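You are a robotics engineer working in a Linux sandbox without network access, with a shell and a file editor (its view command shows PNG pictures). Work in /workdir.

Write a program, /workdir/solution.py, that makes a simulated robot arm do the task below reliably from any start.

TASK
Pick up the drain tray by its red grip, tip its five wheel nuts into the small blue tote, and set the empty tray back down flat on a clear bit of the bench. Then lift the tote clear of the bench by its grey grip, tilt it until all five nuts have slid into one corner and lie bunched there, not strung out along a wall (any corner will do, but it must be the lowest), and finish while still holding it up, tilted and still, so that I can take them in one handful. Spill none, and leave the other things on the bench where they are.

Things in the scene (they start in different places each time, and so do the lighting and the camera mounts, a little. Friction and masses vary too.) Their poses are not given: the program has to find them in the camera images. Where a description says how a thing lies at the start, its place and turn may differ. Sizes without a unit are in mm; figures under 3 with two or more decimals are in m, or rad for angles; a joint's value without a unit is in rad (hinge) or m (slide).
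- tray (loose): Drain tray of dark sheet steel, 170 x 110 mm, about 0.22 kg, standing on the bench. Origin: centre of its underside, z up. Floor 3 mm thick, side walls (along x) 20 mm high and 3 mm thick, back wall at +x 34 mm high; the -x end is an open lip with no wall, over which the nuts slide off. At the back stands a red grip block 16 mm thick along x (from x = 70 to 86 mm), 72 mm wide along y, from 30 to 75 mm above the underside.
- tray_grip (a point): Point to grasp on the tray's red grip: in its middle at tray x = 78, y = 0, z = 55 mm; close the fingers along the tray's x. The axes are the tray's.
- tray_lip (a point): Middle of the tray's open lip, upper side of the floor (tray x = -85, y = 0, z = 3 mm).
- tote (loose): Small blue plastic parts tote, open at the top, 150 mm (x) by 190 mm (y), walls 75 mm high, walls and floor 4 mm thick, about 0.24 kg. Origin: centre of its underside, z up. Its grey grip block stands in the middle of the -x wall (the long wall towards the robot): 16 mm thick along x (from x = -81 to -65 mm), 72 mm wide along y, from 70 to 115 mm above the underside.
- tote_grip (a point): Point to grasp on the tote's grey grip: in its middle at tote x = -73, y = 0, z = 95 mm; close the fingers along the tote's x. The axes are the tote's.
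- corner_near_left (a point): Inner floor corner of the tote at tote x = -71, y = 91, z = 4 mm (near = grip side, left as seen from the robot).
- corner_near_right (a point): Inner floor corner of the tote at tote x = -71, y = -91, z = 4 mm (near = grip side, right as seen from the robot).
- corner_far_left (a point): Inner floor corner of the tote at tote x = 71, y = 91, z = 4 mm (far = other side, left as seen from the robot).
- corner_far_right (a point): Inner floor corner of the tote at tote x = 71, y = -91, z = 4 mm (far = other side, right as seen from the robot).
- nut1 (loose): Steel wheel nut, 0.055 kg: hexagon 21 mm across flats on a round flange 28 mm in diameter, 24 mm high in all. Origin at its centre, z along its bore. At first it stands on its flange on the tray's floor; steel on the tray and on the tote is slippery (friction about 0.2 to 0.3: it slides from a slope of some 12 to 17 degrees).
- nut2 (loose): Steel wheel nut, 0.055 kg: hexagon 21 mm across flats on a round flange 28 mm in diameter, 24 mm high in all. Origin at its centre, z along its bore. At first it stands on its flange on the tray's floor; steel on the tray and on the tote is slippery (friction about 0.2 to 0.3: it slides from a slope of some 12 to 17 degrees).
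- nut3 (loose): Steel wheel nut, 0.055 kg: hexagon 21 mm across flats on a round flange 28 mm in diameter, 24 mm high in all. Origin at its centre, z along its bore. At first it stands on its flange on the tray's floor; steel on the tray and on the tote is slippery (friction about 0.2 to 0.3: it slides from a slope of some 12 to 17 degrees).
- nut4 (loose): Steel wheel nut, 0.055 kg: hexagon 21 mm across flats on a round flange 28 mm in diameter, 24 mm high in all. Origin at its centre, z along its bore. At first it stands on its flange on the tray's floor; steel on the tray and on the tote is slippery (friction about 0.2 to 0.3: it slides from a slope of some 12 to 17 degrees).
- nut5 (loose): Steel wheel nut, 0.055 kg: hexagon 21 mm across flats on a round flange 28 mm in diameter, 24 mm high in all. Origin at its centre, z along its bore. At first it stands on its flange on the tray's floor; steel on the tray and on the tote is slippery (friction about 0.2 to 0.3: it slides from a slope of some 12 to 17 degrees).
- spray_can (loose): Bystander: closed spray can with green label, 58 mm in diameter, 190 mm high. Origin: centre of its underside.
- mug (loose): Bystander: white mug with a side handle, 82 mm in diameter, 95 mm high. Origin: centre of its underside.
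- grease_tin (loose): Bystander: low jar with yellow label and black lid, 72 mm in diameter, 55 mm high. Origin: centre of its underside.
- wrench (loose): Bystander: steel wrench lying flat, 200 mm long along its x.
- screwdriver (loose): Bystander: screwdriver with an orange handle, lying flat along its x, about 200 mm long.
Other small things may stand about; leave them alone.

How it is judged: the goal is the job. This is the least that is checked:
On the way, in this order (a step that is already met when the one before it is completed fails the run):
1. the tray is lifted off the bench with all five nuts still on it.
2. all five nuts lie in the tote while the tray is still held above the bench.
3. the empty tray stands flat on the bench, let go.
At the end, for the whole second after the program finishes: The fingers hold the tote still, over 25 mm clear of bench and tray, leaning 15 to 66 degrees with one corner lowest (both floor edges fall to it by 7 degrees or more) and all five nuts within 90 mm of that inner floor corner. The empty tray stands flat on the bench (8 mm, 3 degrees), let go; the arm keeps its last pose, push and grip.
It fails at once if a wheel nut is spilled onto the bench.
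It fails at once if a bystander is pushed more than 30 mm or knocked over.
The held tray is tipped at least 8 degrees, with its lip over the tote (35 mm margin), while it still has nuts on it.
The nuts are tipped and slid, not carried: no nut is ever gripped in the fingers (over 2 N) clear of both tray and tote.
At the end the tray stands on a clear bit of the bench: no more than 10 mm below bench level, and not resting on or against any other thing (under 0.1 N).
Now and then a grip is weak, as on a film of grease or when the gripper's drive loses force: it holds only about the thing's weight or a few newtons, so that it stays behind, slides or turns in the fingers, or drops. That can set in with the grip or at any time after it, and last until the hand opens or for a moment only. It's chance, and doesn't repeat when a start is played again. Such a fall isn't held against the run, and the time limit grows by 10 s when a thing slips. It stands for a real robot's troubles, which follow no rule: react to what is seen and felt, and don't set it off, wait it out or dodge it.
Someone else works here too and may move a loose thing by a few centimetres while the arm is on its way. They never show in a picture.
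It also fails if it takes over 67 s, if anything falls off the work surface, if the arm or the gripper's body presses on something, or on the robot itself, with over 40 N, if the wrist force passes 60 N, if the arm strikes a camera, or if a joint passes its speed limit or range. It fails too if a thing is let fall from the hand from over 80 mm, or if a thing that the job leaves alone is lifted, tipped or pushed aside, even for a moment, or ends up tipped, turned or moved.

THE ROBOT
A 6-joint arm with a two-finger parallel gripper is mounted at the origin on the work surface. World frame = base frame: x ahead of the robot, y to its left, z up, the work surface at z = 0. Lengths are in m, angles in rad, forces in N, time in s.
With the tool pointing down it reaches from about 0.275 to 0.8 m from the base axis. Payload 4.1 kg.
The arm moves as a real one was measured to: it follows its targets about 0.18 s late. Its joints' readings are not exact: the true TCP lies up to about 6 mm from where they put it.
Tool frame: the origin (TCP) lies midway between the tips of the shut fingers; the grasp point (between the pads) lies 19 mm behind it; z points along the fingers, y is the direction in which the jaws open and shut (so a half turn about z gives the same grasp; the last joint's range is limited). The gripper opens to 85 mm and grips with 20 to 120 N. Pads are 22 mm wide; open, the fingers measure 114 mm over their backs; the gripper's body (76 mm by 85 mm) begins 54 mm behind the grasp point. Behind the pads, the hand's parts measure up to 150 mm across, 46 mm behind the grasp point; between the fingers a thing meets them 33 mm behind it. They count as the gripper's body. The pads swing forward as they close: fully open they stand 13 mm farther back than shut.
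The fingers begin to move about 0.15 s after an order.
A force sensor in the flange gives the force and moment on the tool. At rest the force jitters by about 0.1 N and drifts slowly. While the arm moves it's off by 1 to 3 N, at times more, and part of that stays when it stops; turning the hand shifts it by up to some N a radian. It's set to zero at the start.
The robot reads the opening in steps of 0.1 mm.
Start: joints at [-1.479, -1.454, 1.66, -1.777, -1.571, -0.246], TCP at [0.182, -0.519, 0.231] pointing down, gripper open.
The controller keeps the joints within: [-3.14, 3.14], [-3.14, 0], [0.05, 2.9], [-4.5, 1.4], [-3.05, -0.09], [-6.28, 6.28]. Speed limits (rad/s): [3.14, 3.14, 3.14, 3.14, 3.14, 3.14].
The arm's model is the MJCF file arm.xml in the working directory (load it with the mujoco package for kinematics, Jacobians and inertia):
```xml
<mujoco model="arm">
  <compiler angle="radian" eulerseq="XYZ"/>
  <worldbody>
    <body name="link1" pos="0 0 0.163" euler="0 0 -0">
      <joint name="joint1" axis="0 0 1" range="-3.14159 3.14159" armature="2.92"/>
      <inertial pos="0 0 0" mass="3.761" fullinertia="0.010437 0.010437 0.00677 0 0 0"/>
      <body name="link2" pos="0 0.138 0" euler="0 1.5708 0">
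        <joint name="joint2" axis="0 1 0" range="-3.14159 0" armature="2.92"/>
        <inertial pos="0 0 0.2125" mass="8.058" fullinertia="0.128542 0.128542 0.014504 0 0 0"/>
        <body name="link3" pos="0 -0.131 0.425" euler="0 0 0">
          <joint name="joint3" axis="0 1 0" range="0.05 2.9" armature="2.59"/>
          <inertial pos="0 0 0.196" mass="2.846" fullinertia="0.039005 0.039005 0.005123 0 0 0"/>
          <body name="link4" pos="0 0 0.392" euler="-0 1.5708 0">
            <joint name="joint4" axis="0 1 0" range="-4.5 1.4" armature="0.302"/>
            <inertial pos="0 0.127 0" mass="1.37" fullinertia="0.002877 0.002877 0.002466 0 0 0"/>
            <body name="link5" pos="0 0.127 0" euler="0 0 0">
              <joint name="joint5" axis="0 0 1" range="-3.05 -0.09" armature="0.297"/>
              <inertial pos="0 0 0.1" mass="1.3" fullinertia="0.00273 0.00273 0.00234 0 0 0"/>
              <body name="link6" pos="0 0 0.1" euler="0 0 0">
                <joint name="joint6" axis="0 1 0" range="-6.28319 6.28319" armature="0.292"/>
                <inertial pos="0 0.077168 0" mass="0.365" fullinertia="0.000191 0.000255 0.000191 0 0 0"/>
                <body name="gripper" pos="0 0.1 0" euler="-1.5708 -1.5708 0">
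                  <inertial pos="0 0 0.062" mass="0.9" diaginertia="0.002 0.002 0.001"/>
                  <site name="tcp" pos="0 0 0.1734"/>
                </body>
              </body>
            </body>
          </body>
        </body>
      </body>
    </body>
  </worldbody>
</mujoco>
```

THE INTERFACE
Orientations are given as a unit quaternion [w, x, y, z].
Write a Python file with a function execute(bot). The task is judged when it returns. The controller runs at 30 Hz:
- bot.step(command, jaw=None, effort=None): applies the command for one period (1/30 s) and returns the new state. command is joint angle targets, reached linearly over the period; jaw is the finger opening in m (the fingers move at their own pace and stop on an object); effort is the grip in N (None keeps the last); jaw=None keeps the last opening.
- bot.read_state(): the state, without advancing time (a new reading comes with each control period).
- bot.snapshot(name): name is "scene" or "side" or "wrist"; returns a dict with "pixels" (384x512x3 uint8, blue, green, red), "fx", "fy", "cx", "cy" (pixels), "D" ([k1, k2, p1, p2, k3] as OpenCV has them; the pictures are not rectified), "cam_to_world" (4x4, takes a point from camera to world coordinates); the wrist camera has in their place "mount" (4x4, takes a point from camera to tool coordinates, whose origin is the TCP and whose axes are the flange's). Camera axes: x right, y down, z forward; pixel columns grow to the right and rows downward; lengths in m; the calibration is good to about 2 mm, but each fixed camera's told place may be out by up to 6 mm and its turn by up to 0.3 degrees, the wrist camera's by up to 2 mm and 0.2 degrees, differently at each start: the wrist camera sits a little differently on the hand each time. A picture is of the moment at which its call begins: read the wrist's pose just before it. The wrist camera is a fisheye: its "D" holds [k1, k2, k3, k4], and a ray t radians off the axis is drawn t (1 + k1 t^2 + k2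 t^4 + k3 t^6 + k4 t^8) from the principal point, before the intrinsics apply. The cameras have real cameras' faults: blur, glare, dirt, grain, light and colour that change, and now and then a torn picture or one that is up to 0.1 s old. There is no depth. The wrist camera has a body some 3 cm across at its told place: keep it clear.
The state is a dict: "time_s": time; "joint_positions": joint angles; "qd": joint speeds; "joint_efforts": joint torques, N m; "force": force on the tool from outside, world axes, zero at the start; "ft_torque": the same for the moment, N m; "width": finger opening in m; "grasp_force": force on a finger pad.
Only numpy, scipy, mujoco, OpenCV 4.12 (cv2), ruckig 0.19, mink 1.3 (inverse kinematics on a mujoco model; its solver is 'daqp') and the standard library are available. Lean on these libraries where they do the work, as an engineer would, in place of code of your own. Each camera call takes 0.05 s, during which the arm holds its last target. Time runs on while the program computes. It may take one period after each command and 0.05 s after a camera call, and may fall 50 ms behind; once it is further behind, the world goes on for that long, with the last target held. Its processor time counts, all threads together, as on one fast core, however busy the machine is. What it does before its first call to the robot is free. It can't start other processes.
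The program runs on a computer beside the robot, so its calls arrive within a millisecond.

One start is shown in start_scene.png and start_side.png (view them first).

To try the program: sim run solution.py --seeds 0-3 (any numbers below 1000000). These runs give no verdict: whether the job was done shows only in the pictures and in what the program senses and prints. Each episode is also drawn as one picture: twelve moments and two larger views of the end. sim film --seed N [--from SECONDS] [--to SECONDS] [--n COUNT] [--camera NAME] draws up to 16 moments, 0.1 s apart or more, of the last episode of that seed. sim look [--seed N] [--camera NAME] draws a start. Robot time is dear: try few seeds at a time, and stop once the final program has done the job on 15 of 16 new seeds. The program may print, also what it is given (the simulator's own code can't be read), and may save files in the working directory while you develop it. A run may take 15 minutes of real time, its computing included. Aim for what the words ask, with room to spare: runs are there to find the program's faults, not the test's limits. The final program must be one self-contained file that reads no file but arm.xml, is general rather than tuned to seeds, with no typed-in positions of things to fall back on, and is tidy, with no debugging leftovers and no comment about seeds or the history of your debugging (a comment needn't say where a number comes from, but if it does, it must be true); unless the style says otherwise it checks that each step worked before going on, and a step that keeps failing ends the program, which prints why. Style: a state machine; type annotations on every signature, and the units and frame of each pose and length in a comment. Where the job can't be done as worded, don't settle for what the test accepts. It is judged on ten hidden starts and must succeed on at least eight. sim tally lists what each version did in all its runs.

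View /workdir/start_scene.png

View /workdir/start_side.png

```bash
cd /workdir; ls -la; cat arm.xml; sim --help; sim run --help; sim film --help; sim look --help; nproc; python -V
```

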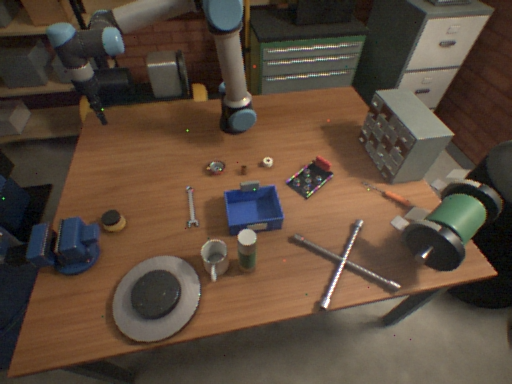

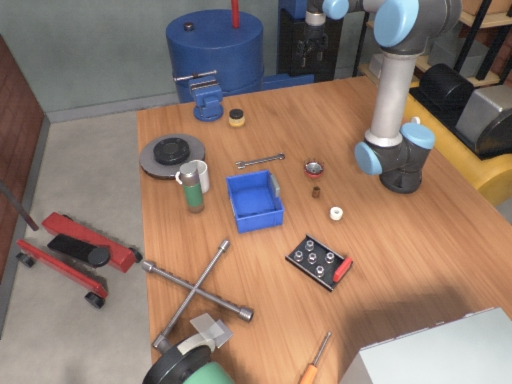

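```text
total 556
drwxr-xr-x  3 agent agent   4096 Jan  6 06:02 .
drwxr-xr-x 23 root  root    4096 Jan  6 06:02 ..
-rw-r--r--  1 agent agent   1908 Jan  1  1970 arm.xml
drwxr-xr-x  2 agent agent   4096 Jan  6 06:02 pics
-rw-r--r--  1 agent agent 277604 Jan  1  1970 start_scene.png
-rw-r--r--  1 agent agent 274184 Jan  1  1970 start_side.png
<mujoco model="arm">
  <compiler angle="radian" eulerseq="XYZ"/>
  <worldbody>
    <body name="link1" pos="0 0 0.163" euler="0 0 -0">
      <joint name="joint1" axis="0 0 1" range="-3.14159 3.14159" armature="2.92"/>
      <inertial pos="0 0 0" mass="3.761" fullinertia="0.010437 0.010437 0.00677 0 0 0"/>
      <body name="link2" pos="0 0.138 0" euler="0 1.5708 0">
        <joint name="joint2" axis="0 1 0" range="-3.14159 0" armature="2.92"/>
        <inertial pos="0 0 0.2125" mass="8.058" fullinertia="0.128542 0.128542 0.014504 0 0 0"/>
        <body name="link3" pos="0 -0.131 0.425" euler="0 0 0">
          <joint name="joint3" axis="0 1 0" range="0.05 2.9" armature="2.59"/>
          <inertial pos="0 0 0.196" mass="2.846" fullinertia="0.039005 0.039005 0.005123 0 0 0"/>
          <body name="link4" pos="0 0 0.392" euler="-0 1.5708 0">
            <joint name="joint4" axis="0 1 0" range="-4.5 1.4" armature="0.302"/>
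            <inertial pos="0 0.127 0" mass="1.37" fullinertia="0.002877 0.002877 0.002466 0 0 0"/>
            <body name="link5" pos="0 0.127 0" euler="0 0 0">
              <joint name="joint5" axis="0 0 1" range="-3.05 -0.09" armature="0.297"/>
              <inertial pos="0 0 0.1" mass="1.3" fullinertia="0.00273 0.00273 0.00234 0 0 0"/>
              <body name="link6" pos="0 0 0.1" euler="0 0 0">
                <joint name="joint6" axis="0 1 0" range="-6.28319 6.28319" armature="0.292"/>
                <inertial pos="0 0.077168 0" mass="0.365" fullinertia="0.000191 0.000255 0.000191 0 0 0"/>
                <body name="gripper" pos="0 0.1 0" euler="-1.5708 -1.5708 0">
                  <inertial pos="0 0 0.062" mass="0.9" diaginertia="0.002 0.002 0.001"/>
                  <site name="tcp" pos="0 0 0.1734"/>
                </body>
              </body>
            </body>
          </body>
        </body>
      </body>
    </body>
  </worldbody>
</mujoco>usage: sim [-h] {run,look,film,tally} ...

positional arguments:
  {run,look,film,tally}

options:
  -h, --help            show this help message and exit
usage: sim run [-h] [--seeds SEEDS] [--film] program

positional arguments:
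  program

options:
  -h, --help     show this help message and exit
  --seeds SEEDS
  --film
usage: sim film [-h] [--seed SEED] [--from START] [--to STOP] [--n N]
                [--camera CAMERA]

options:
  -h, --help       show this help message and exit
  --seed SEED
  --from START
  --to STOP
  --n N
  --camera CAMERA
usage: sim look [-h] [--seed SEED] [--camera CAMERA]

options:
  -h, --help       show this help message and exit
  --seed SEED
  --camera CAMERA
4
Python 3.13.15
```

```bash
cd /workdir; for s in 0 1 2 3 4 5; do sim look --seed $s; done; sim look --seed 0 --camera wrist; ls -la . pics
```

```text
picture: /workdir/pics/look_1.png
picture: /workdir/pics/look_2.png
picture: /workdir/pics/look_3.png
picture: /workdir/pics/look_4.png
picture: /workdir/pics/look_5.png
picture: /workdir/pics/look_6.png
picture: /workdir/pics/look_7.png
.:
total 556
drwxr-xr-x  3 agent agent   4096 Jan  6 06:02 .
drwxr-xr-x 23 root  root    4096 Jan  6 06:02 ..
-rw-r--r--  1 agent agent   1908 Jan  1  1970 arm.xml
drwxr-xr-x  2 agent agent   4096 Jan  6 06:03 pics
-rw-r--r--  1 agent agent 277604 Jan  1  1970 start_scene.png
-rw-r--r--  1 agent agent 274184 Jan  1  1970 start_side.png

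pics:
total 2024
drwxr-xr-x 2 agent agent   4096 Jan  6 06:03 .
drwxr-xr-x 3 agent agent   4096 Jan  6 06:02 ..
-rw-r--r-- 1 agent agent 359334 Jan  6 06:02 look_1.png
-rw-r--r-- 1 agent agent 239489 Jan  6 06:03 look_2.png
-rw-r--r-- 1 agent agent 255218 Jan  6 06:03 look_3.png
-rw-r--r-- 1 agent agent 259025 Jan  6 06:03 look_4.png
-rw-r--r-- 1 agent agent 251843 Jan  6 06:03 look_5.png
-rw-r--r-- 1 agent agent 362061 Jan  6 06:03 look_6.png
-rw-r--r-- 1 agent agent 321963 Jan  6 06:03 look_7.png
```

```bash
cd /workdir; python -c "
import cv2,numpy as np
im=[cv2.imread(f'pics/look_{i}.png') for i in range(1,8)]
print([i.shape for i in im])
cv2.imwrite('m.png',np.vstack([np.hstack(im[0:3]),np.hstack(im[3:6])]))"
```

View /workdir/m.png

View /workdir/pics/look_7.png

```text
[(384, 512, 3), (384, 512, 3), (384, 512, 3), (384, 512, 3), (384, 512, 3), (384, 512, 3), (384, 512, 3)]
```

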